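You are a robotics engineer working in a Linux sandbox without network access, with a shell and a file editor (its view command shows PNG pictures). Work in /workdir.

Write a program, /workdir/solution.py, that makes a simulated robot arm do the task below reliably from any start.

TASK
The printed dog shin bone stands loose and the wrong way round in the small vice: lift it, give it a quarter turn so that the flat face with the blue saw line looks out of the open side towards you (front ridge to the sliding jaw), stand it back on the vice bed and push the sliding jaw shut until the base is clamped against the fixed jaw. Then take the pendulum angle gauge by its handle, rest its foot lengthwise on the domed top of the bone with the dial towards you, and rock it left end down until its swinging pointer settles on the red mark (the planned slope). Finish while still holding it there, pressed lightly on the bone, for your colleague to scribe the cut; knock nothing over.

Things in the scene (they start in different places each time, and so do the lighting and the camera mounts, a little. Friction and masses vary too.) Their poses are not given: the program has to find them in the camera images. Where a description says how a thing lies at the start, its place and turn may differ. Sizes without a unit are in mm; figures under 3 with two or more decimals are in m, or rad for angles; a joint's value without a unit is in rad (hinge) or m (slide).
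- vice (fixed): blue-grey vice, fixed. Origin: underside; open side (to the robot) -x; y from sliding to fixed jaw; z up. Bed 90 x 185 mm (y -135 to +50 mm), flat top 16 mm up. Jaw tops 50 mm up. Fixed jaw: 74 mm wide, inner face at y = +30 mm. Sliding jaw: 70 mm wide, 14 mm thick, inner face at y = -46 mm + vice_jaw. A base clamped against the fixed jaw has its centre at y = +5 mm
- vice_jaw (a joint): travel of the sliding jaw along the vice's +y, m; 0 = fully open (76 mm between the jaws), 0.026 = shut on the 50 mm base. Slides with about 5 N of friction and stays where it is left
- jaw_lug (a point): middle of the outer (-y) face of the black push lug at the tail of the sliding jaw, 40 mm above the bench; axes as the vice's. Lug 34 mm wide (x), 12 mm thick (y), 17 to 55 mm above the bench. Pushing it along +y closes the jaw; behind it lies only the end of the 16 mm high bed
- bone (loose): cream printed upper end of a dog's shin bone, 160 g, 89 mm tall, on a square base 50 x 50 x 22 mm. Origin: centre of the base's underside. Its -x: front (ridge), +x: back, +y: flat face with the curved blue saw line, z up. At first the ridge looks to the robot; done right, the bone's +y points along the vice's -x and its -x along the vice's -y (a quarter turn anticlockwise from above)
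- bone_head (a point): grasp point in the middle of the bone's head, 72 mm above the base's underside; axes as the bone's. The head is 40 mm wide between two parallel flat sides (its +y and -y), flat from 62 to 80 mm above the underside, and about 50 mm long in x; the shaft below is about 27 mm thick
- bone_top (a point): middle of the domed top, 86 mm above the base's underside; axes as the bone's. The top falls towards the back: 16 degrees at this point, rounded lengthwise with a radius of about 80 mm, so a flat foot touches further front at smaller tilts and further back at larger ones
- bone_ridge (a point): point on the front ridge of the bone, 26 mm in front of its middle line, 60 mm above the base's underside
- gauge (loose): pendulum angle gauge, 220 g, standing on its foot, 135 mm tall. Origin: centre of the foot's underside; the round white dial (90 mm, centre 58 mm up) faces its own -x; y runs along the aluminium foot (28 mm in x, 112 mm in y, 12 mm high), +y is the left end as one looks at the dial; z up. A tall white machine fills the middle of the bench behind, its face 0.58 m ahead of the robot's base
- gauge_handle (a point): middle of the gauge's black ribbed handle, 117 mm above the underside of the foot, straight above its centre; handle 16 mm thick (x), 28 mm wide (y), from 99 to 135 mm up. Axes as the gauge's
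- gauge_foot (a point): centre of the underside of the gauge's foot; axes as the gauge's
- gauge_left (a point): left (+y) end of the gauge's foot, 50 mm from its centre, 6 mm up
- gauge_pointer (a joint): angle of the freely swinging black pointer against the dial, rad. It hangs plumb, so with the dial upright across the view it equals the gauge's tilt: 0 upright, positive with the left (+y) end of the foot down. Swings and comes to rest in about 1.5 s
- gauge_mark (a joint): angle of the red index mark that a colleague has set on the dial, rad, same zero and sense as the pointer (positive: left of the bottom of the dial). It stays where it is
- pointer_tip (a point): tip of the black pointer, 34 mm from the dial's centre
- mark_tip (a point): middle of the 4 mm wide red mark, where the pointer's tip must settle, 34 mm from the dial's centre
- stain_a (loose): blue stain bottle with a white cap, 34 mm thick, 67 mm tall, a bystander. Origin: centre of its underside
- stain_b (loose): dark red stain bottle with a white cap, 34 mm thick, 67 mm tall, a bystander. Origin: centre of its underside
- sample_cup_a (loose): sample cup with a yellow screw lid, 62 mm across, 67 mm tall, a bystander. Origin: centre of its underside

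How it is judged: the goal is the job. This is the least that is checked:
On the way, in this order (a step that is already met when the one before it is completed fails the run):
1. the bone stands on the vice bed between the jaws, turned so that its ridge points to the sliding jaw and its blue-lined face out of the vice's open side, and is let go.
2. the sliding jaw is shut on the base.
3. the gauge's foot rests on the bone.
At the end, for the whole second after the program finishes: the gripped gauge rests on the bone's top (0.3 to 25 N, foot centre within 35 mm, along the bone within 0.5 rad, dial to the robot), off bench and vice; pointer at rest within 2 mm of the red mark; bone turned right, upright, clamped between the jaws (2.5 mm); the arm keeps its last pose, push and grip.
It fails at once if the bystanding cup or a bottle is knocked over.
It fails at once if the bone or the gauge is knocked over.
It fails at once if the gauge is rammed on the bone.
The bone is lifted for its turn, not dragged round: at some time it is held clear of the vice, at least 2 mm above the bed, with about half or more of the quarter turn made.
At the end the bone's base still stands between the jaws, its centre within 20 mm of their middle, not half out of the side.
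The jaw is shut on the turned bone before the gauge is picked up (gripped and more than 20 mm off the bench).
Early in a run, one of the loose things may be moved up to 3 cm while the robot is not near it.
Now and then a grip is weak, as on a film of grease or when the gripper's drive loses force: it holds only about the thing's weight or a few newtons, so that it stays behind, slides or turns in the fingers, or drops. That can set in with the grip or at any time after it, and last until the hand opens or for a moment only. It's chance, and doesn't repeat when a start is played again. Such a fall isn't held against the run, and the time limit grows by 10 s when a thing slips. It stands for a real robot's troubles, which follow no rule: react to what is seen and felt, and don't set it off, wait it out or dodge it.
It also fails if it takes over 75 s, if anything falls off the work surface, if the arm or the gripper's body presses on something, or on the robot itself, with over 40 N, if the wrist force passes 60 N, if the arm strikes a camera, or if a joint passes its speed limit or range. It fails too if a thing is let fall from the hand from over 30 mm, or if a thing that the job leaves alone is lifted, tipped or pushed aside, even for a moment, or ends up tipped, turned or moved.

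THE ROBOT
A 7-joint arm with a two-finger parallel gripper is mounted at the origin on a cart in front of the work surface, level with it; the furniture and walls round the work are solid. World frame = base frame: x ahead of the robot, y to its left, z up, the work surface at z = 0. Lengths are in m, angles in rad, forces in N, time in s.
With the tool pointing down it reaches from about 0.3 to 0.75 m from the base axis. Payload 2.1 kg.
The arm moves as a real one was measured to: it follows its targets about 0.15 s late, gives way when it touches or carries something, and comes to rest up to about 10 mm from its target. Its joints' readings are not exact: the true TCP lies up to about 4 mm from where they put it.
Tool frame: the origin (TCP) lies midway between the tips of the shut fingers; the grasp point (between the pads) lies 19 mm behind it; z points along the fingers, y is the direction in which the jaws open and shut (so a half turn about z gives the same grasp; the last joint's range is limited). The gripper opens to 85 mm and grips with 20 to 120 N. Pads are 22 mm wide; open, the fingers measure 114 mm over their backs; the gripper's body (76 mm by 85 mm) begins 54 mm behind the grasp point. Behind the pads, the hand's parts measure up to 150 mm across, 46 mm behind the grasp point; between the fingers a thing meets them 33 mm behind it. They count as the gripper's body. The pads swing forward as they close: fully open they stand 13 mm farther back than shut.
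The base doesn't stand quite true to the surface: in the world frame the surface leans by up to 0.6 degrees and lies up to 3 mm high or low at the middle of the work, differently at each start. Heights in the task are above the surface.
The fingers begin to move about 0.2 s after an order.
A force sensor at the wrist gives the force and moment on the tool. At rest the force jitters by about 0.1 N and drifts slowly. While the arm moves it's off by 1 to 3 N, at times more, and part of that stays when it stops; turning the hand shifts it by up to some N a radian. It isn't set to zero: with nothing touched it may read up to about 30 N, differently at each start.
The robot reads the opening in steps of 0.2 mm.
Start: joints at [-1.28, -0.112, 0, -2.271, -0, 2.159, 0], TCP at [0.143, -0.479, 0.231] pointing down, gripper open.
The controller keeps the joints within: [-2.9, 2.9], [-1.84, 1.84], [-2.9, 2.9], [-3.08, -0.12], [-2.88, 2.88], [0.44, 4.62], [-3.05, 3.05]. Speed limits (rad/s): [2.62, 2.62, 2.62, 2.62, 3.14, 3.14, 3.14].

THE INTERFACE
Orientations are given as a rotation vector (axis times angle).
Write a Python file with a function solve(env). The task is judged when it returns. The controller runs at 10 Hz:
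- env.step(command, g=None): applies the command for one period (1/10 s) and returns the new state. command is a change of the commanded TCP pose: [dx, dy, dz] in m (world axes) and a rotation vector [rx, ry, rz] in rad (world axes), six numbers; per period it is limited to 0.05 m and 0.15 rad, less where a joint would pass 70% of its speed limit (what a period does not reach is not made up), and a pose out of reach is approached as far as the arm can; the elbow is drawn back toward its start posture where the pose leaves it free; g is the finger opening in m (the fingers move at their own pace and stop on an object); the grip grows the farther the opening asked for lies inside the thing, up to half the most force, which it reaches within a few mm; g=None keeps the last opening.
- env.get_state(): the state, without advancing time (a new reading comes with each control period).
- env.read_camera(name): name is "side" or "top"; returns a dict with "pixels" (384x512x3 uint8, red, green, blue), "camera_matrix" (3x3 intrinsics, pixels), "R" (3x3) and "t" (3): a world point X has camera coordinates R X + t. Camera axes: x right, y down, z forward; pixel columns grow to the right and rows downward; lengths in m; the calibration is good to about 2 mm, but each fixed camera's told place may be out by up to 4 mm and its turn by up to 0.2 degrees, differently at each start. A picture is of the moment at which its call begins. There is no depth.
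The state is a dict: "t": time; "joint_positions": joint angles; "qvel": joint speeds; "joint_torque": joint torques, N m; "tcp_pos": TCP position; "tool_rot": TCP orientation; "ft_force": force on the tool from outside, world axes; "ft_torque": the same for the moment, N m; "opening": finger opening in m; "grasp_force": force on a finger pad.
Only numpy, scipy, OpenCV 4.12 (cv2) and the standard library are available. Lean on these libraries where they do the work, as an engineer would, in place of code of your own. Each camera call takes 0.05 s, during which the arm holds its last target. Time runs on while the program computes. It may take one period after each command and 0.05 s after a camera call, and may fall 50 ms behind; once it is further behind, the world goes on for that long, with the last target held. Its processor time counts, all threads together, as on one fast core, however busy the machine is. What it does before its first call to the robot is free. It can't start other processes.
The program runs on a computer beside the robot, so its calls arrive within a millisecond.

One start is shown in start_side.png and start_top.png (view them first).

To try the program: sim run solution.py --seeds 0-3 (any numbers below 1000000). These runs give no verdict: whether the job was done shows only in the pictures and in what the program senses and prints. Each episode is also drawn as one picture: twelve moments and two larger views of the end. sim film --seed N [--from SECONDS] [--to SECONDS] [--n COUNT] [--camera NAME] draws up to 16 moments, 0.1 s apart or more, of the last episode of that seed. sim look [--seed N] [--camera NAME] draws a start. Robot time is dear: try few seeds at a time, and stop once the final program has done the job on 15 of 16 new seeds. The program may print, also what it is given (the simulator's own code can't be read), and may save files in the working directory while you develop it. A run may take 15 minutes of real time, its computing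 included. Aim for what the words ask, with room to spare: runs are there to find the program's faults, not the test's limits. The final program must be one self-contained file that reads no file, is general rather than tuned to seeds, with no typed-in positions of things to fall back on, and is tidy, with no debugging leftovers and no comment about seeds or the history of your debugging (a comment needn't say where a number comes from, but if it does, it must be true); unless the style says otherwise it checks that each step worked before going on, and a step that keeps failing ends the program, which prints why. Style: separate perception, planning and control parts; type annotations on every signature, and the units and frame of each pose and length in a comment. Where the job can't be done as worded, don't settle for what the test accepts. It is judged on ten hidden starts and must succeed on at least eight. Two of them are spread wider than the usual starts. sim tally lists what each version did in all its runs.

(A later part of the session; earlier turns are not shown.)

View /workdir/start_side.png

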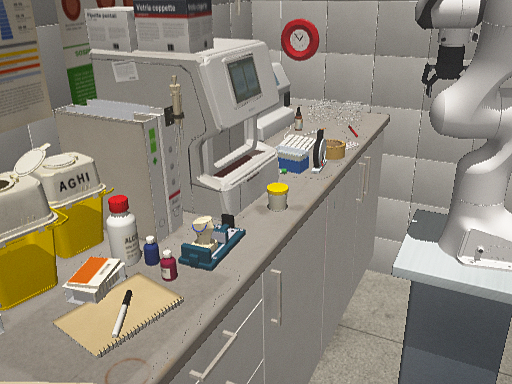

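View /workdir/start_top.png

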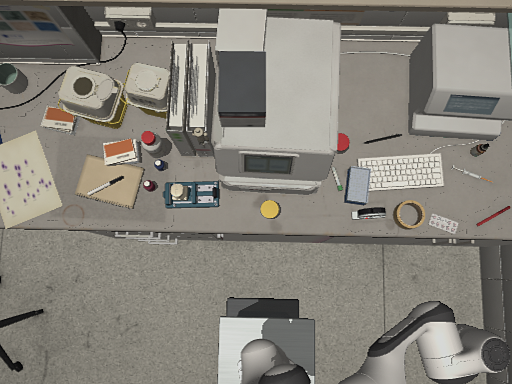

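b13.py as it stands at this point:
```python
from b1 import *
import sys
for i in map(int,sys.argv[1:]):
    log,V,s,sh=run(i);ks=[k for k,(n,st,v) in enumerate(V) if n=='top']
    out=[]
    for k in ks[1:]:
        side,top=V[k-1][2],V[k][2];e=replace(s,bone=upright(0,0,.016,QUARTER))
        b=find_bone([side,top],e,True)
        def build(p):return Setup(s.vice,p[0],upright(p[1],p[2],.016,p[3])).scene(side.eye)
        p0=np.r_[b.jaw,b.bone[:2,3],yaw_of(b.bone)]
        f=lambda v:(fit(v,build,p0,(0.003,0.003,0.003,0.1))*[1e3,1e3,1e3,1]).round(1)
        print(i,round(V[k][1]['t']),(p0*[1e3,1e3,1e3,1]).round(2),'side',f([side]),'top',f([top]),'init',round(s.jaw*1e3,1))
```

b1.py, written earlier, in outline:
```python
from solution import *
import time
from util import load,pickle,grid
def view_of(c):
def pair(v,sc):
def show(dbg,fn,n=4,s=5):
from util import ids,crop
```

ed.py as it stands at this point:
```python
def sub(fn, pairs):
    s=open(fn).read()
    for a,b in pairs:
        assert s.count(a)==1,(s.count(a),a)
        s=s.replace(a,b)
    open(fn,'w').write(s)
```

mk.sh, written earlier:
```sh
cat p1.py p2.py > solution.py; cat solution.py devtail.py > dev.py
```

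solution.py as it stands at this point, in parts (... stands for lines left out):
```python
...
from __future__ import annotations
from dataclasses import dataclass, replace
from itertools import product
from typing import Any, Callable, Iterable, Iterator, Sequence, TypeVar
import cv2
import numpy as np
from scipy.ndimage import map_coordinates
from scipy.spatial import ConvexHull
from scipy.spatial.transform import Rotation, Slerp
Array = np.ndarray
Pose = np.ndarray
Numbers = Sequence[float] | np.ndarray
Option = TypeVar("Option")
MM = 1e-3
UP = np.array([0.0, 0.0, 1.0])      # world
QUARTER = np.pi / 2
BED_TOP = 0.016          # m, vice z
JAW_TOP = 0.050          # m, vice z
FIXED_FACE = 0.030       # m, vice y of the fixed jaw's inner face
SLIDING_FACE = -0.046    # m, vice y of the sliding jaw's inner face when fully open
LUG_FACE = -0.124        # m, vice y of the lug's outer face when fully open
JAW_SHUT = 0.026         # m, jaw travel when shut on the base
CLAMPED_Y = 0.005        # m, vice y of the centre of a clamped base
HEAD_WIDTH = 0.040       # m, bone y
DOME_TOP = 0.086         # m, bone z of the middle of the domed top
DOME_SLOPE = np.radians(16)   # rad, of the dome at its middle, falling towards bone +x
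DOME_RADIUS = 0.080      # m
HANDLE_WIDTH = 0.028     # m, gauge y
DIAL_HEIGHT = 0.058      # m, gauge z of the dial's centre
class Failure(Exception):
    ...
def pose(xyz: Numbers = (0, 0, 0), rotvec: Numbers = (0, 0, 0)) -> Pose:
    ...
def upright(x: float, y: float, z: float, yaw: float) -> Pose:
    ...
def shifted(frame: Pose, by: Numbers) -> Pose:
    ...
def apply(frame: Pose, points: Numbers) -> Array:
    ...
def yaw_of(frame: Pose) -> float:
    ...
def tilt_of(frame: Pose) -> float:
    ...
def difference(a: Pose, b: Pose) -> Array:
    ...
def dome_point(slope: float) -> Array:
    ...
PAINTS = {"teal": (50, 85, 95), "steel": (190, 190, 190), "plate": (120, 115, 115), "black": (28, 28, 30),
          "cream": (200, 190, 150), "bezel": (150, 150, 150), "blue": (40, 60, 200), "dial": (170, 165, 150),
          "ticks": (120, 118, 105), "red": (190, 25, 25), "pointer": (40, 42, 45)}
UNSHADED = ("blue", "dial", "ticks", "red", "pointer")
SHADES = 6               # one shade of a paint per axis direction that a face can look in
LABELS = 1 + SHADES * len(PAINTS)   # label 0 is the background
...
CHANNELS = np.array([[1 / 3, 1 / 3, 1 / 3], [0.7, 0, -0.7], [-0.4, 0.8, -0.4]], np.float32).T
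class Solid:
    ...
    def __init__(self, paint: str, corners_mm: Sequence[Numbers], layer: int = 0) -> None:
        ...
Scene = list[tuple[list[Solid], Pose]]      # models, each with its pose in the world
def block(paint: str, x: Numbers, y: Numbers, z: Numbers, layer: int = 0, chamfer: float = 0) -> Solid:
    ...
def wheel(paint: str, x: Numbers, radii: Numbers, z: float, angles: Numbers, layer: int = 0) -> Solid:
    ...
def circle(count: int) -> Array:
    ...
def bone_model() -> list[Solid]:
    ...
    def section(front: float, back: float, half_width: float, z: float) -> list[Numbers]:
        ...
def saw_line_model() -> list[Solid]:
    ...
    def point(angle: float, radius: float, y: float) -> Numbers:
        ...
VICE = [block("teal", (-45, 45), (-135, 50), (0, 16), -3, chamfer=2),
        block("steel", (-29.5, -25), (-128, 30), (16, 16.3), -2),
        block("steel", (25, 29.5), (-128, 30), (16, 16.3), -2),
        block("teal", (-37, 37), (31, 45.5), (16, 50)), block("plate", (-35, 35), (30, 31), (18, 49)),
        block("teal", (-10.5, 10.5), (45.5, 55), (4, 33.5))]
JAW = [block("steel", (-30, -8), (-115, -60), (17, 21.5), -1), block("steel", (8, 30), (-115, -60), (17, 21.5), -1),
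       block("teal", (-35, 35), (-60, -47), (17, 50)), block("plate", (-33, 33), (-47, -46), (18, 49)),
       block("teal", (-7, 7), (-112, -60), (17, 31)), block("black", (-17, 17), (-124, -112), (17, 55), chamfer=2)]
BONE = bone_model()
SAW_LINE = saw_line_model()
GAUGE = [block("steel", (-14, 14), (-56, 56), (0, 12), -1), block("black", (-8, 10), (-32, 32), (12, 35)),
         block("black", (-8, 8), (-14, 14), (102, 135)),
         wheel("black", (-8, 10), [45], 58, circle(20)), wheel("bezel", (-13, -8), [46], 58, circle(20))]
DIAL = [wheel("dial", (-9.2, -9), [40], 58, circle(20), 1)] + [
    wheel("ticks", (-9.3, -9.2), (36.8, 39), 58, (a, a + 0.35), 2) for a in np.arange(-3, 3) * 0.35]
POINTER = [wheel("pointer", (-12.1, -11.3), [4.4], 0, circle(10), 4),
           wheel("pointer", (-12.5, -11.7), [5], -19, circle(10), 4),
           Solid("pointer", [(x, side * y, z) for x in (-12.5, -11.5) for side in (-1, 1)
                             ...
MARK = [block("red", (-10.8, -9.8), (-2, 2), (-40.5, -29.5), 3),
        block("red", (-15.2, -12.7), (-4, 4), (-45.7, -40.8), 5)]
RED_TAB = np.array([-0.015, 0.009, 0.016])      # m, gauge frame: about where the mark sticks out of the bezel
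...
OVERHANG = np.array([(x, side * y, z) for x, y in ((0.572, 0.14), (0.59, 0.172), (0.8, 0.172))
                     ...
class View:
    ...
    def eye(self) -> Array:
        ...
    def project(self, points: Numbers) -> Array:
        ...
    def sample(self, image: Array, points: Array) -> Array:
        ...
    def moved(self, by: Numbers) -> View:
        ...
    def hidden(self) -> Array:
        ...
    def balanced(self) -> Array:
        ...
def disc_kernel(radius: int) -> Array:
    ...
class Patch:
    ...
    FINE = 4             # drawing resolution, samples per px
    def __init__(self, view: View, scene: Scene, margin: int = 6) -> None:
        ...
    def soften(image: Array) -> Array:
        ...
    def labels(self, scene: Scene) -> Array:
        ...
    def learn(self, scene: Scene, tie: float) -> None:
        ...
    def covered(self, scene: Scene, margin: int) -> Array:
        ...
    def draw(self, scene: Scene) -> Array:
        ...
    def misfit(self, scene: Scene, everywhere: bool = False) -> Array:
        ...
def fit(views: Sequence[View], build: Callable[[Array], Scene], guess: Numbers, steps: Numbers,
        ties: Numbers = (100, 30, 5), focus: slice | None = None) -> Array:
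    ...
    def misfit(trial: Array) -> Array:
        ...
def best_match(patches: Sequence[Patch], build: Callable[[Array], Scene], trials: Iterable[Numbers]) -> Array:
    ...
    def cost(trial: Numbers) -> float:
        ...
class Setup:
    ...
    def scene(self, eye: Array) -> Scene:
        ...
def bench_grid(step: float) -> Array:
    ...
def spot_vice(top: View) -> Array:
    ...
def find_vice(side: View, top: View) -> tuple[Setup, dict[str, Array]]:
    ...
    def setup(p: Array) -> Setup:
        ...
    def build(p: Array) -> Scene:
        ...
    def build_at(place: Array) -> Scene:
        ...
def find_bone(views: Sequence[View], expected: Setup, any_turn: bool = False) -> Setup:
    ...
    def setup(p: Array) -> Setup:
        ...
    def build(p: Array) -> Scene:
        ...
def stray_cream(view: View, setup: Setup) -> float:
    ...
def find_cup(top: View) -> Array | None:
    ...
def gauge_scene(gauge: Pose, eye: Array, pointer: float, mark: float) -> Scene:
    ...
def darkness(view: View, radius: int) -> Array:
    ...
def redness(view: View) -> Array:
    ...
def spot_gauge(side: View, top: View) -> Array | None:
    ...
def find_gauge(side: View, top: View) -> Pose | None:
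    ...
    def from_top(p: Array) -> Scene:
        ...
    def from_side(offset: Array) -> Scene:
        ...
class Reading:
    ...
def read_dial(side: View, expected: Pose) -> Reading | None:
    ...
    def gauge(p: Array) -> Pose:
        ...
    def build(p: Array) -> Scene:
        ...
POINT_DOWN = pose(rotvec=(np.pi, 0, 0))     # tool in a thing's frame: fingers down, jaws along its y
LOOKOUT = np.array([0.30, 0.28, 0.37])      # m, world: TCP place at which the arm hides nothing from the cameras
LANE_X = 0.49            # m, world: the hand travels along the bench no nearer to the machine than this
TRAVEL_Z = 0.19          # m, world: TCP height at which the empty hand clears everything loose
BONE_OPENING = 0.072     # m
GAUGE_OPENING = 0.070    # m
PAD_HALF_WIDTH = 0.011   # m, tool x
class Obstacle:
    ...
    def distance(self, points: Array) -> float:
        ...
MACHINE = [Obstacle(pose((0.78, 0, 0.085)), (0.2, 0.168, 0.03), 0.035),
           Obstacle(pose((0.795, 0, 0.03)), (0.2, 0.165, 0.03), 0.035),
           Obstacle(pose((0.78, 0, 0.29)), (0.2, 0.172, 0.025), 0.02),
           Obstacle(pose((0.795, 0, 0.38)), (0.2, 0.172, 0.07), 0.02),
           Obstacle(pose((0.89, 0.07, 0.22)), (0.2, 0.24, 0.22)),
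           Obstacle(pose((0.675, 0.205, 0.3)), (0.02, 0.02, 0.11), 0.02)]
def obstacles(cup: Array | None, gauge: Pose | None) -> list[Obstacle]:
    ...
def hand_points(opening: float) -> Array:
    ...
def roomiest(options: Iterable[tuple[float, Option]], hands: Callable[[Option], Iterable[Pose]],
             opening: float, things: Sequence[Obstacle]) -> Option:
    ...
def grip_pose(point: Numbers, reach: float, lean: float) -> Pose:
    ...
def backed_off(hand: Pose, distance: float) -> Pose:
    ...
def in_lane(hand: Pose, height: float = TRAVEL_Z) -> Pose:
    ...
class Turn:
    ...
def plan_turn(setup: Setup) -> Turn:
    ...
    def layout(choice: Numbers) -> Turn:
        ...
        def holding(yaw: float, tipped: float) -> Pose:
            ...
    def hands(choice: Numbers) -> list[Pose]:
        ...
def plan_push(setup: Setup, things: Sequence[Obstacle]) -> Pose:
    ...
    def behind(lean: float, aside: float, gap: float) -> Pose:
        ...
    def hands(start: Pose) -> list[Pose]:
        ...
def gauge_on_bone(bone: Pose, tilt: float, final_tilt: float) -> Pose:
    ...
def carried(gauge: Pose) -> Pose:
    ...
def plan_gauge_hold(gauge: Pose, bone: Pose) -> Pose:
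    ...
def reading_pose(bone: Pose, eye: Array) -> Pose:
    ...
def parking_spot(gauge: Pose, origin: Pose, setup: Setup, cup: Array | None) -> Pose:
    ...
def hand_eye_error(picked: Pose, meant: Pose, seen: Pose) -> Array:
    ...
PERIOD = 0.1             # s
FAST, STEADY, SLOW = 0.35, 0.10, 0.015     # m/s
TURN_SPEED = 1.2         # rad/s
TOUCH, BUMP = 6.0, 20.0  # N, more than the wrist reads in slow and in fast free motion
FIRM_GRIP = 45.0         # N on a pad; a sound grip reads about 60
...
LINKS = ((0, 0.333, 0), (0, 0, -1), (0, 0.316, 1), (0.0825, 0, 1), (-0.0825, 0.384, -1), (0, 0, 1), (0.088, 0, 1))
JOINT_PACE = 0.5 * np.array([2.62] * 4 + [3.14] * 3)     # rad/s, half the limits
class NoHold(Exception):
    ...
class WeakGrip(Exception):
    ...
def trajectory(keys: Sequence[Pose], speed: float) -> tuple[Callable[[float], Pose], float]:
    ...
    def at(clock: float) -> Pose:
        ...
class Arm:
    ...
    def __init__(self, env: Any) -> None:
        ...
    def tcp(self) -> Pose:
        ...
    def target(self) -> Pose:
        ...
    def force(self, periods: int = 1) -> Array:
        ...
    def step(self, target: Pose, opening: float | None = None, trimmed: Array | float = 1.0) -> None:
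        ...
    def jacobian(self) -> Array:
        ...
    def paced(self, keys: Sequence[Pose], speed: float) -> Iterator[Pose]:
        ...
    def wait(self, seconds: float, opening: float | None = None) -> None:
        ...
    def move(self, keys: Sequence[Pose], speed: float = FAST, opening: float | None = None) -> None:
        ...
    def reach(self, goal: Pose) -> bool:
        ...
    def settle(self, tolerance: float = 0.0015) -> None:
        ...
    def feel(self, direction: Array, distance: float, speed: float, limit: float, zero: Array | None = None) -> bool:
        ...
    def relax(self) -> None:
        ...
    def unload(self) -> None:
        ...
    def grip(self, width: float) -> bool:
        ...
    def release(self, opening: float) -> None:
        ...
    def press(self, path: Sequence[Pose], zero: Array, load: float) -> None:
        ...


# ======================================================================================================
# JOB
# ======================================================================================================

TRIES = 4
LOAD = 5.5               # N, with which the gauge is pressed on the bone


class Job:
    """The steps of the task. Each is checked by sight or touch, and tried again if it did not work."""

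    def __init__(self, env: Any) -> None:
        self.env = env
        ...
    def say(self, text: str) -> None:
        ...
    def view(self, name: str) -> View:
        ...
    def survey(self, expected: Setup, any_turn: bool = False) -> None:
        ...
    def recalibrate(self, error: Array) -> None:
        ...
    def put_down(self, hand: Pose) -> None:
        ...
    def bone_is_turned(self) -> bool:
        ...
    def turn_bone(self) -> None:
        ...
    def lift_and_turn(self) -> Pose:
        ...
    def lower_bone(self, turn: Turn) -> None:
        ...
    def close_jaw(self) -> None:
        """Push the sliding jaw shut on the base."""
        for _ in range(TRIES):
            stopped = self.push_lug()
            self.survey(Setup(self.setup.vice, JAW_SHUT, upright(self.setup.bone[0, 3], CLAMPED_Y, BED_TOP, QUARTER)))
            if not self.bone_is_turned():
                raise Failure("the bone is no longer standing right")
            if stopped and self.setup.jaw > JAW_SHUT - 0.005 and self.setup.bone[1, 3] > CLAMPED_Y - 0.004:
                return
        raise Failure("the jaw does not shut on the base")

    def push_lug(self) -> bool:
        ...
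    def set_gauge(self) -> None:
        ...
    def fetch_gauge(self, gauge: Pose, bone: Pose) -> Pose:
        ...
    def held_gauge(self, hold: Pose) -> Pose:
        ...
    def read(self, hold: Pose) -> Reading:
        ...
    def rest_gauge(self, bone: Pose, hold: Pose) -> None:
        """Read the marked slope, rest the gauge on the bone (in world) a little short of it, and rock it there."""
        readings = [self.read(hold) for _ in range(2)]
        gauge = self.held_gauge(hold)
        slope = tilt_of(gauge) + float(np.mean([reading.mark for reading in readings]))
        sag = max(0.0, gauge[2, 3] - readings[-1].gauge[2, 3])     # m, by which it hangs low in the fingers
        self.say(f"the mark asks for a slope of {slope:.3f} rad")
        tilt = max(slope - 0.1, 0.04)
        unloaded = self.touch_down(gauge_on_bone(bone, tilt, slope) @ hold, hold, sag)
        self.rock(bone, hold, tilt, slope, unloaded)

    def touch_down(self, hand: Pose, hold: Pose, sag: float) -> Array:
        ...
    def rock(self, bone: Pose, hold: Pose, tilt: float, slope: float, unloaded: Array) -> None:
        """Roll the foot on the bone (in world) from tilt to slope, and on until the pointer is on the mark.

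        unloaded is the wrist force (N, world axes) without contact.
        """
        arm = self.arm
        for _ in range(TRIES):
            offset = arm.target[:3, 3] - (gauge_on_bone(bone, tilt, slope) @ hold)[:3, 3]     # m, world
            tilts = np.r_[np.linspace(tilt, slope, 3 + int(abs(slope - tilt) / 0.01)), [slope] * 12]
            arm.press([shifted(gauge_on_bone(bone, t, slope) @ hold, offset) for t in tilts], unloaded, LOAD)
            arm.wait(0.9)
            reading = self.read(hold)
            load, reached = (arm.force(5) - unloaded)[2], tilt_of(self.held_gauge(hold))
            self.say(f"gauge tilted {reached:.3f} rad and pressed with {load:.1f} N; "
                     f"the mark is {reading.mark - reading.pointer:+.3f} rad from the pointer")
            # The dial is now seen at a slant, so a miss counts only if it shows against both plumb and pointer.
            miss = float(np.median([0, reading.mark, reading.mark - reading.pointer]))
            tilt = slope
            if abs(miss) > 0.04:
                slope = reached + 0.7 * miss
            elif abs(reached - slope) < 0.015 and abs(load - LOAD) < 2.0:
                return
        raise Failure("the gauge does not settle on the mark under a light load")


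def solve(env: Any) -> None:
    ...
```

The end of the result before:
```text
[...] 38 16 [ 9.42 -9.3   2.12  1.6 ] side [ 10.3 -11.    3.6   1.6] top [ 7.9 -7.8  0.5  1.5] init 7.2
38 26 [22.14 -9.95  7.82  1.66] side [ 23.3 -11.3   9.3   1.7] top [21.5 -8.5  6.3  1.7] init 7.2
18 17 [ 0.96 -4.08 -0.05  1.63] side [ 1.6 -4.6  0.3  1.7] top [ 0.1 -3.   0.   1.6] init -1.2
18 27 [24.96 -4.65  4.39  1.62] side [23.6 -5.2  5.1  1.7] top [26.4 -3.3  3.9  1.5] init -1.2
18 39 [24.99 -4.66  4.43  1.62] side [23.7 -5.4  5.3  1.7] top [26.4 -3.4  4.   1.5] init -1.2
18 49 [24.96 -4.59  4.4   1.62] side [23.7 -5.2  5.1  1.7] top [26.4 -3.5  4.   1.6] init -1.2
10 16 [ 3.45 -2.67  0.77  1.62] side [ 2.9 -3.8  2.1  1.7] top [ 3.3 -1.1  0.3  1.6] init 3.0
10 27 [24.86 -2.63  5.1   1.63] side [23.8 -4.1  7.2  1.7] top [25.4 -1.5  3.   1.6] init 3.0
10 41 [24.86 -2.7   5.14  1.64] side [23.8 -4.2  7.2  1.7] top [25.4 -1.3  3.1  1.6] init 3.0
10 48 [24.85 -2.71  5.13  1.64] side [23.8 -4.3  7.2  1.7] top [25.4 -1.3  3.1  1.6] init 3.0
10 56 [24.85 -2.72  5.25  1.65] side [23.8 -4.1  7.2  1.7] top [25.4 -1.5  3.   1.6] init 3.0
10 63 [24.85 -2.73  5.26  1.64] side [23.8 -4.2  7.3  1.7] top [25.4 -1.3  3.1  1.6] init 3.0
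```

```bash
cd /workdir && OMP_NUM_THREADS=1 python3 b13.py 963795 540987; cat > b14.py <<'E'
from b1 import *
import sys
D=[]
for i in map(int,sys.argv[1:]):
    log,V,s,sh=run(i);ks=[k for k,(n,st,v) in enumerate(V) if n=='top']
    k=ks[2];side,top=V[k-1][2],V[k][2];b=find_bone([side,top],replace(s,bone=upright(0,0,.016,QUARTER)),True)
    for v in(side,top):D.append(pair(v,b.scene(v.eye)))
    print(i,s.vice[:2,3].round(3),round(yaw_of(s.vice),2))
    L=[l[2] for l in log if l[2]['opening']<.003 and l[2]['tcp_pos'][2]<.045]
    P=np.array([apply(np.linalg.inv(s.vice),l['tcp_pos']) for l in L])*1e3;F=np.array([l['ft_force'] for l in L])@s.vice[:3,1]
    print(' '.join('%.0f:%.0f'%(p[1]+109+26,F[5]-f) for p,f in zip(P,F)))
show(D,'z.png',2,5)
E
OMP_NUM_THREADS=1 python3 b14.py 963795 38 540987 6
```

View /workdir/z.png

```text
963795 18 [ 3.96 -4.63 -5.8   1.64] side [ 4.4 -4.7 -5.9  1.6] top [ 3.  -4.6 -6.   1.6] init 3.2
963795 28 [21.35 -4.88  6.36  1.62] side [22.3 -5.3  7.   1.7] top [20.5 -4.5  6.   1.6] init 3.2
540987 16 [-1.   -5.37  3.24  1.6 ] side [-0.4 -5.8  4.1  1.6] top [-2.5 -4.3  2.3  1.5] init -3.6
540987 27 [23.73 -5.99  6.17  1.62] side [23.3 -6.4  7.   1.6] top [24.1 -4.9  5.4  1.6] init -3.6
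963795 [0.536 0.203] -0.16
-8:-0 -7:-1 -6:-0 -5:-0 -5:-0 -6:0 -6:0 -6:-0 -6:0 -6:0 -6:1 -5:0 -2:0 1:0 3:0 4:4 5:6 6:6 9:5 13:5 17:6 20:6 23:4 23:10 23:12 23:14 23:15 23:15 23:11 22:6 22:2 22:2 22:1 22:0 21:-0 20:-0 19:0 18:0 18:-0 20:0
38 [0.558 0.228] -0.14
1:0 1:-0 0:-0 0:-1 1:-0 1:0 2:0 4:-0 7:-1 10:3 11:4 11:5 13:5 16:6 19:6 22:6 24:6 24:9 25:11 25:13 25:14 25:16 25:15 24:10 24:4 23:-0 23:0 23:-0 22:-1 21:-0 20:-0 19:0 19:0 22:0
540987 [0.502 0.219] -0.06
-18:-1 -17:0 -16:0 -16:-1 -16:0 -16:0 -16:-1 -16:-0 -16:-0 -16:-0 -16:-0 -15:-0 -13:-1 -10:3 -10:4 -10:5 -9:6 -5:6 -1:5 2:5 6:5 9:6 12:6 15:7 15:9 15:11 15:13 15:15 15:15 15:11 14:5 14:1 14:1 14:0 14:-1 13:-1 12:-1 10:-0 10:-0 10:-0 11:0
6 [0.503 0.188] 0.06
-6:-0 -7:-1 -6:1 -6:0 -6:-1 -6:0 -6:-0 -6:0 -6:-0 -6:0 -6:-0 -6:-1 -6:-0 -5:0 -2:0 1:3 1:3 1:5 3:5 6:5 10:5 14:6 17:6 20:6 23:6 24:12 24:10 24:13 24:15 24:15 24:10 24:5 24:2 24:2 23:1 23:0 23:0 21:-0 20:-0 19:0 19:-0 19:0
```

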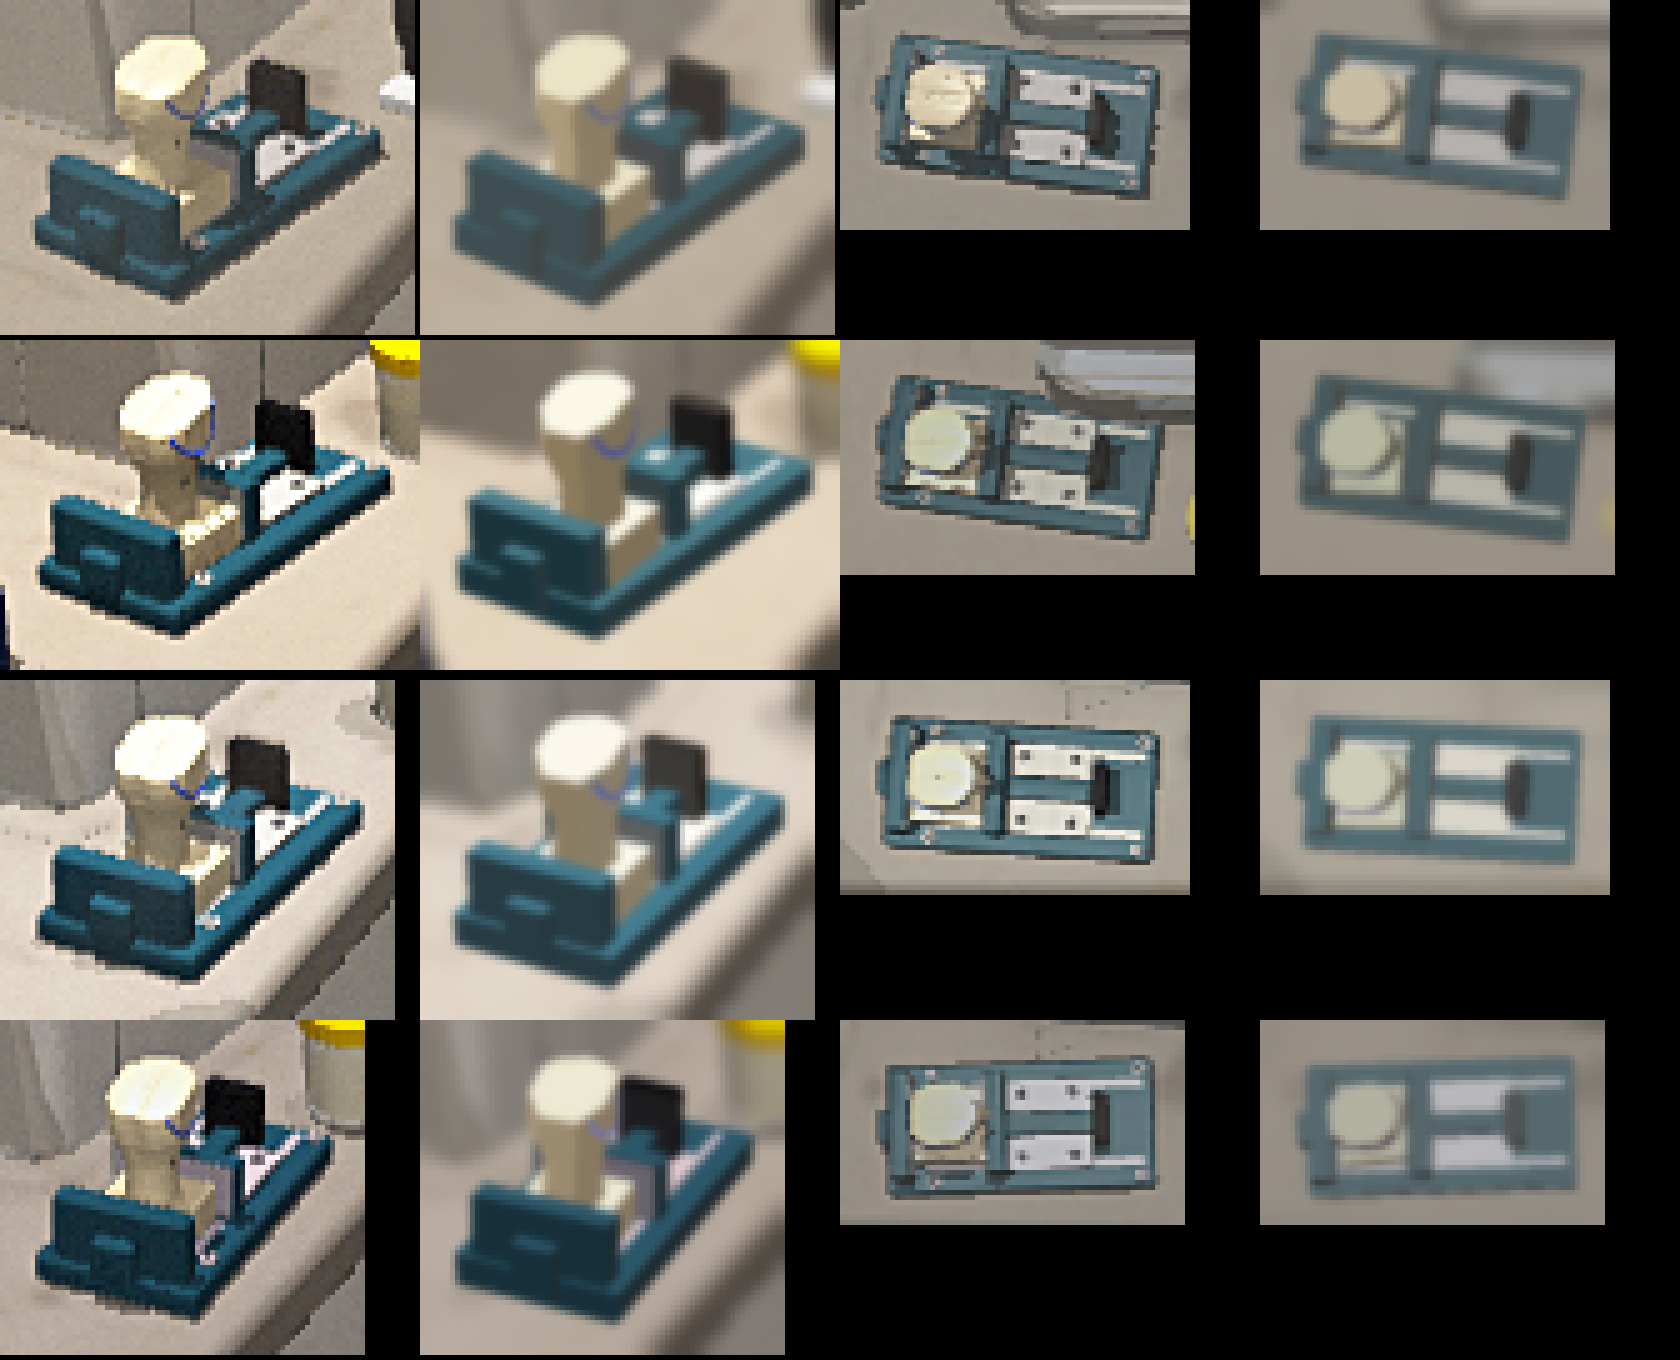

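```bash
cd /workdir && cat > b15.py <<'E'
from b1 import *
import sys
for i,t0,t1 in((963795,40.6,44.8),(540987,41.2,45.3)):
    log,pics=pickle.load(open(f'd/r{i}.pkl','rb'))
    L=[l for l in log if t0<l[2]['t']<t1];f0=L[0][2]['ft_force'];c=np.zeros(6)
    for cmd,g,s in L:
        c+=cmd;T=pose(s['tcp_pos'],s['tool_rot'])@POINT_DOWN
        print('%.1f'%s['t'],'tilt %.3f'%tilt_of(T),'cmd',(c[[1,2]]*1e3).round(1),c[3].round(3),'pos',((np.array(s['tcp_pos'])-L[0][2]['tcp_pos'])*1e3).round(1),(np.array(s['ft_force'])-f0).round(1))
    print()
E
OMP_NUM_THREADS=1 python3 b15.py
```

```text
40.6 tilt 0.173 cmd [ 0.  -1.5] 0.001 pos [0. 0. 0.] [0. 0. 0.]
40.7 tilt 0.173 cmd [ 0.1 -3. ] 0.001 pos [-0.4 -0.2 -1.2] [-0.2 -0.9  0.3]
40.8 tilt 0.173 cmd [ 0.2 -4.5] 0.002 pos [-0.7 -0.5 -2.4] [-0.3 -0.1  0.4]
40.9 tilt 0.173 cmd [ 0.5 -6. ] 0.002 pos [-1.  -0.7 -3.4] [-0.1 -0.3  0.3]
41.0 tilt 0.173 cmd [ 0.8 -7.5] 0.003 pos [-1.3 -0.8 -4.4] [-0.4  0.   3.4]
41.1 tilt 0.172 cmd [ 1.1 -9. ] 0.004 pos [-1.  -0.6 -4.4] [-0.2 -0.1  2.1]
41.2 tilt 0.173 cmd [  1.3 -10.5] 0.004 pos [-1.  -0.6 -4.4] [-0.6 -0.2  2.9]
41.3 tilt 0.173 cmd [  1.6 -11.1] 0.005 pos [-0.9 -0.5 -4.5] [-0.6 -0.1  3.8]
41.4 tilt 0.173 cmd [  2.4 -11.8] -0.003 pos [-0.9 -0.5 -4.5] [-0.4 -0.3  3.6]
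41.5 tilt 0.174 cmd [  3.3 -12.3] -0.01 pos [-1.1 -0.1 -4.6] [-0.2 -0.8  4.1]
41.6 tilt 0.174 cmd [  4.2 -12.8] -0.019 pos [-1.6  0.9 -4.8] [ 0.5 -0.7  4.3]
41.7 tilt 0.175 cmd [  5.  -13.3] -0.029 pos [-2.   2.5 -5.1] [ 0.3 -0.8  4.4]
41.8 tilt 0.175 cmd [  5.9 -13.7] -0.042 pos [-1.8  4.9 -5.5] [ 0.1 -0.6  5.3]
41.9 tilt 0.175 cmd [  6.7 -13.9] -0.057 pos [-1.   7.7 -6. ] [-0.8  0.3  6. ]
42.0 tilt 0.183 cmd [  7.6 -14.2] -0.075 pos [-0.5  9.6 -6.4] [-0.4 -0.3  5.9]
42.1 tilt 0.196 cmd [  8.4 -14.4] -0.093 pos [-0.1 11.  -6.8] [ 0.3 -0.7  4.9]
42.2 tilt 0.212 cmd [  9.3 -14.6] -0.11 pos [ 0.3 12.5 -7.2] [ 0.7 -0.7  6.5]
42.3 tilt 0.228 cmd [ 10.1 -14.9] -0.124 pos [ 0.8 14.1 -7.7] [ 0.7 -0.3  5.4]
42.4 tilt 0.243 cmd [ 11.  -15.1] -0.136 pos [ 1.3 15.6 -8.1] [-0.2  0.2  5.2]
42.5 tilt 0.256 cmd [ 11.8 -15.3] -0.147 pos [ 1.8 16.9 -8.5] [0.5 0.2 5.7]
42.6 tilt 0.268 cmd [ 11.9 -15.3] -0.148 pos [ 2.2 17.9 -8.9] [0.2 0.9 5.4]
42.7 tilt 0.275 cmd [ 12.  -15.3] -0.148 pos [ 2.6 18.6 -9.1] [-0.   0.3  5.2]
42.8 tilt 0.277 cmd [ 12.2 -15.3] -0.147 pos [ 2.9 18.7 -9.2] [-0.4  0.9  5.1]
42.9 tilt 0.278 cmd [ 12.3 -15.3] -0.146 pos [ 2.9 18.8 -9.1] [-0.4  0.8  4.8]
43.0 tilt 0.279 cmd [ 12.6 -15.3] -0.145 pos [ 2.9 18.8 -9.1] [-0.4  1.   4.4]
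43.1 tilt 0.280 cmd [ 12.8 -15.5] -0.143 pos [ 2.9 18.9 -9.2] [-0.2  1.1  4.4]
43.2 tilt 0.280 cmd [ 13.1 -15.6] -0.141 pos [ 2.9 18.9 -9.1] [-0.2  1.4  4.3]
43.3 tilt 0.281 cmd [ 13.4 -15.8] -0.139 pos [ 2.9 18.9 -9.1] [-0.2  1.4  4.2]
43.4 tilt 0.282 cmd [ 13.7 -16. ] -0.136 pos [ 2.9 18.9 -9.1] [-0.2  1.4  4.2]
43.5 tilt 0.282 cmd [ 14.1 -16.2] -0.134 pos [ 3.  18.7 -9.1] [-0.3  1.4  4. ]
43.6 tilt 0.283 cmd [ 14.4 -16.4] -0.131 pos [ 3.1 18.6 -9.1] [-0.4  1.3  4.1]
43.7 tilt 0.283 cmd [ 14.8 -16.7] -0.128 pos [ 3.1 18.4 -9. ] [-0.3  1.3  4.3]
43.8 tilt 0.283 cmd [ 14.8 -16.7] -0.125 pos [ 3.2 18.3 -9. ] [-0.1  1.4  4.1]
43.9 tilt 0.284 cmd [ 14.8 -16.7] -0.125 pos [ 3.3 18.1 -8.9] [-0.1  1.1  4.2]
44.0 tilt 0.284 cmd [ 14.8 -16.7] -0.125 pos [ 3.4 17.8 -8.9] [-0.2  1.6  4.7]
44.1 tilt 0.285 cmd [ 14.8 -16.7] -0.125 pos [ 3.5 17.8 -8.9] [-0.2  1.5  4.4]
44.2 tilt 0.285 cmd [ 14.8 -16.7] -0.125 pos [ 3.5 17.7 -8.8] [0.1 1.4 4.3]
44.3 tilt 0.286 cmd [ 14.8 -16.7] -0.125 pos [ 3.6 17.5 -8.8] [0.  1.3 4. ]
44.4 tilt 0.286 cmd [ 14.8 -16.7] -0.125 pos [ 3.7 17.4 -8.8] [0.  1.2 4.1]
44.5 tilt 0.286 cmd [ 14.8 -16.7] -0.125 pos [ 3.7 17.3 -8.7] [0.  1.3 3.8]
44.6 tilt 0.287 cmd [ 14.8 -16.7] -0.125 pos [ 3.7 17.3 -8.7] [-0.   1.3  4. ]
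44.7 tilt 0.287 cmd [ 14.8 -16.7] -0.125 pos [ 3.8 17.2 -8.7] [-0.1  1.1  3.8]

41.2 tilt 0.078 cmd [-0.  -1.5] 0.0 pos [0. 0. 0.] [0. 0. 0.]
41.3 tilt 0.078 cmd [ 0.1 -3. ] 0.0 pos [-0.3 -0.2 -1.1] [-0.2  0.3 -0.1]
41.4 tilt 0.078 cmd [ 0.2 -4.5] 0.0 pos [-0.6 -0.4 -2.2] [ 0.   0.3 -0.4]
41.5 tilt 0.078 cmd [ 0.4 -6. ] 0.0 pos [-0.8 -0.6 -3.2] [ 0.2 -0.  -0.5]
41.6 tilt 0.078 cmd [ 0.6 -7.5] 0.0 pos [-0.8 -0.5 -4.4] [-0.2  0.   1.1]
41.7 tilt 0.078 cmd [ 0.8 -9. ] 0.0 pos [-0.4 -0.4 -4.5] [-0.4  0.2  2.8]
41.8 tilt 0.078 cmd [ 1.  -9.7] 0.0 pos [-0.3 -0.4 -4.6] [-0.3  0.1  3.8]
41.9 tilt 0.078 cmd [  1.9 -10.1] -0.008 pos [-0.2 -0.4 -4.6] [-0.3  0.1  4.7]
42.0 tilt 0.079 cmd [  2.7 -10.4] -0.016 pos [-0.3 -0.1 -4.7] [-0.5 -0.3  5.5]
42.1 tilt 0.083 cmd [  3.6 -10.5] -0.025 pos [-0.4  0.8 -4.8] [-0.3 -0.4  5. ]
42.2 tilt 0.087 cmd [  4.5 -10.7] -0.036 pos [-0.1  2.3 -5. ] [-0.5 -1.3  5.4]
42.3 tilt 0.092 cmd [  5.3 -10.8] -0.047 pos [ 0.9  4.2 -5.3] [-0.6 -1.   6.2]
42.4 tilt 0.097 cmd [  6.  -10.9] -0.059 pos [ 2.6  5.9 -5.7] [-0.7 -0.8  6. ]
42.5 tilt 0.105 cmd [  6.8 -11. ] -0.073 pos [ 3.8  7.4 -6.1] [-0.8 -0.1  5.8]
42.6 tilt 0.116 cmd [  7.7 -11.2] -0.086 pos [ 4.1  8.5 -6.3] [-0.3 -0.4  5.6]
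42.7 tilt 0.127 cmd [  8.6 -11.3] -0.099 pos [ 4.4  9.8 -6.7] [-0.5 -0.4  4.9]
42.8 tilt 0.140 cmd [  9.5 -11.5] -0.111 pos [ 4.6 11.  -7.1] [ 0.3 -0.5  5. ]
42.9 tilt 0.151 cmd [ 10.3 -11.6] -0.122 pos [ 4.7 12.2 -7.5] [-0.1  0.   5.1]
43.0 tilt 0.162 cmd [ 11.2 -11.8] -0.131 pos [ 4.9 13.4 -7.9] [-0.3 -0.   4.8]
43.1 tilt 0.173 cmd [ 11.2 -11.8] -0.132 pos [ 5.  14.4 -8.2] [ 0.  -0.   5.5]
43.2 tilt 0.179 cmd [ 11.2 -11.8] -0.132 pos [ 5.2 15.1 -8.4] [0.1 0.3 5.4]
43.3 tilt 0.181 cmd [ 11.2 -11.8] -0.132 pos [ 5.4 15.2 -8.4] [-0.3  0.6  5.2]
43.4 tilt 0.181 cmd [ 11.2 -11.8] -0.131 pos [ 5.4 15.1 -8.4] [-0.3  0.8  5.1]
43.5 tilt 0.182 cmd [ 11.2 -11.8] -0.13 pos [ 5.4 15.2 -8.4] [-0.4  0.8  4.8]
43.6 tilt 0.182 cmd [ 11.3 -11.8] -0.129 pos [ 5.4 15.2 -8.4] [-0.3  0.8  4.6]
43.7 tilt 0.183 cmd [ 11.3 -11.8] -0.128 pos [ 5.4 15.3 -8.4] [-0.4  0.8  4.4]
43.8 tilt 0.183 cmd [ 11.4 -11.8] -0.127 pos [ 5.4 15.2 -8.4] [-0.2  0.9  4.2]
43.9 tilt 0.183 cmd [ 11.4 -11.9] -0.125 pos [ 5.4 15.2 -8.4] [-0.4  1.   4.1]
44.0 tilt 0.184 cmd [ 11.5 -12. ] -0.124 pos [ 5.4 15.2 -8.4] [-0.3  1.   3.8]
44.1 tilt 0.184 cmd [ 11.6 -12.2] -0.122 pos [ 5.4 15.2 -8.4] [-0.2  1.1  3.7]
44.2 tilt 0.184 cmd [ 11.7 -12.4] -0.121 pos [ 5.4 15.2 -8.4] [-0.3  1.   3.7]
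44.3 tilt 0.185 cmd [ 11.7 -12.4] -0.119 pos [ 5.4 15.2 -8.4] [-0.2  1.3  3.9]
44.4 tilt 0.185 cmd [ 11.7 -12.4] -0.119 pos [ 5.4 15.2 -8.4] [-0.2  1.3  4.1]
44.5 tilt 0.185 cmd [ 11.7 -12.4] -0.119 pos [ 5.4 15.2 -8.4] [-0.3  1.4  4.1]
44.6 tilt 0.185 cmd [ 11.7 -12.4] -0.119 pos [ 5.4 15.2 -8.4] [-0.3  1.5  4.1]
44.7 tilt 0.186 cmd [ 11.7 -12.4] -0.119 pos [ 5.4 15.2 -8.4] [-0.3  1.5  3.9]
44.8 tilt 0.186 cmd [ 11.7 -12.4] -0.119 pos [ 5.4 15.2 -8.4] [-0.4  1.5  3.8]
44.9 tilt 0.186 cmd [ 11.7 -12.4] -0.119 pos [ 5.4 15.2 -8.4] [-0.1  1.7  3.9]
45.0 tilt 0.186 cmd [ 11.7 -12.4] -0.119 pos [ 5.4 15.2 -8.4] [-0.3  1.7  3.6]
45.1 tilt 0.187 cmd [ 11.7 -12.4] -0.119 pos [ 5.4 15.1 -8.4] [-0.3  1.7  3.7]
45.2 tilt 0.187 cmd [ 11.7 -12.4] -0.119 pos [ 5.4 15.1 -8.4] [-0.3  1.5  3.9]
```

```bash
cd /workdir && python3 - <<'E'
from ed import sub
sub('p2.py',[
("LOAD = 5.5               # N, with which the gauge is pressed on the bone\n",
 "LOAD = 6.0               # N, with which the gauge is pressed on the bone\n"
 "AIM_SHORT = 0.015        # rad: from afar the mark reads a little high, and the wrist creeps on after rocking\n"
 "JAW_DOUBT = 0.007        # m: the lug's shadow can make the jaw look several mm more open than it is\n"),
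("self.setup.jaw > JAW_SHUT - 0.005 and","self.setup.jaw > JAW_SHUT - JAW_DOUBT and"),
("""        slope = tilt_of(gauge) + float(np.mean([reading.mark for reading in readings]))
""","""        marked = tilt_of(gauge) + float(np.mean([reading.mark for reading in readings]))
"""),
("""        self.say(f"the mark asks for a slope of {slope:.3f} rad")
""","""        self.say(f"the mark asks for a slope of {marked:.3f} rad")
        slope = marked - AIM_SHORT
"""),
("abs(load - LOAD) < 2.0","abs(load - LOAD) < 2.5"),
])
E
sh mk.sh; sim run solution.py --seeds 104-107
```

```text
seed 104: ran (48.08 s, 1.12 s of it while the program computed)
  peaks (forces smoothed over 0.04 s; joint_speed as a share of its limit): {'wrist_N': 19.8, 'joint_speed': 0.55}
  printed:
    [17.7 s] jaw 3.2 mm; bone at (-9.4, 0.6) mm in the vice, turned 1.55 rad
    [17.7 s] hand-eye correction [ 3.6 -0.9] mm
    [28.7 s] jaw 24.8 mm; bone at (-10.0, 4.3) mm in the vice, turned 1.61 rad
    [39.6 s] the mark asks for a slope of 0.286 rad
    [46.7 s] gauge tilted 0.285 rad and pressed with 4.7 N; the mark is +0.022 rad from the pointer
    [46.7 s] done: the gauge is held on the bone with its pointer on the mark
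seed 105: ran (44.67 s, 1.22 s of it while the program computed)
  peaks (forces smoothed over 0.04 s; joint_speed as a share of its limit): {'wrist_N': 17.53, 'joint_speed': 0.5}
  printed:
    [15.7 s] jaw 0.4 mm; bone at (-2.0, -1.9) mm in the vice, turned 1.57 rad
    [15.7 s] hand-eye correction [ 1.4 -3.5] mm
    [26.7 s] jaw 21.8 mm; bone at (-2.7, 6.6) mm in the vice, turned 1.62 rad
    [35.8 s] the mark asks for a slope of 0.342 rad
    [43.3 s] gauge tilted 0.341 rad and pressed with 4.0 N; the mark is -0.021 rad from the pointer
    [43.3 s] done: the gauge is held on the bone with its pointer on the mark
seed 106: ran (46.29 s, 1.14 s of it while the program computed)
  peaks (forces smoothed over 0.04 s; joint_speed as a share of its limit): {'wrist_N': 17.58, 'joint_speed': 0.56}
  printed:
    [16.8 s] jaw 9.7 mm; bone at (-5.9, -1.0) mm in the vice, turned 1.56 rad
    [16.8 s] hand-eye correction [1.7 0.1] mm
    [27.7 s] jaw 25.8 mm; bone at (-6.4, 6.1) mm in the vice, turned 1.60 rad
    [37.7 s] the mark asks for a slope of 0.294 rad
    [44.9 s] gauge tilted 0.288 rad and pressed with 4.4 N; the mark is +0.010 rad from the pointer
    [44.9 s] done: the gauge is held on the bone with its pointer on the mark
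seed 107: ran (49.15 s, 1.25 s of it while the program computed)
  peaks (forces smoothed over 0.04 s; joint_speed as a share of its limit): {'wrist_N': 19.74, 'joint_speed': 0.55}
  printed:
    [17.5 s] jaw -1.9 mm; bone at (-1.0, -8.2) mm in the vice, turned 1.59 rad
    [17.5 s] hand-eye correction [1. 1.] mm
    [28.4 s] jaw 24.8 mm; bone at (-0.6, 7.0) mm in the vice, turned 1.66 rad
    [38.0 s] the mark asks for a slope of 0.237 rad
    [45.2 s] gauge tilted 0.238 rad and pressed with 3.9 N; the mark is +0.007 rad from the pointer
    [47.8 s] gauge tilted 0.222 rad and pressed with 7.0 N; the mark is +0.024 rad from the pointer
    [47.8 s] done: the gauge is held on the bone with its pointer on the mark
seed 104 drawn, picture: /workdir/pics/film_67_104.png
seed 105 drawn, picture: /workdir/pics/film_67_105.png
seed 106 drawn, picture: /workdir/pics/film_67_106.png
seed 107 drawn, picture: /workdir/pics/film_67_107.png
4 run
```

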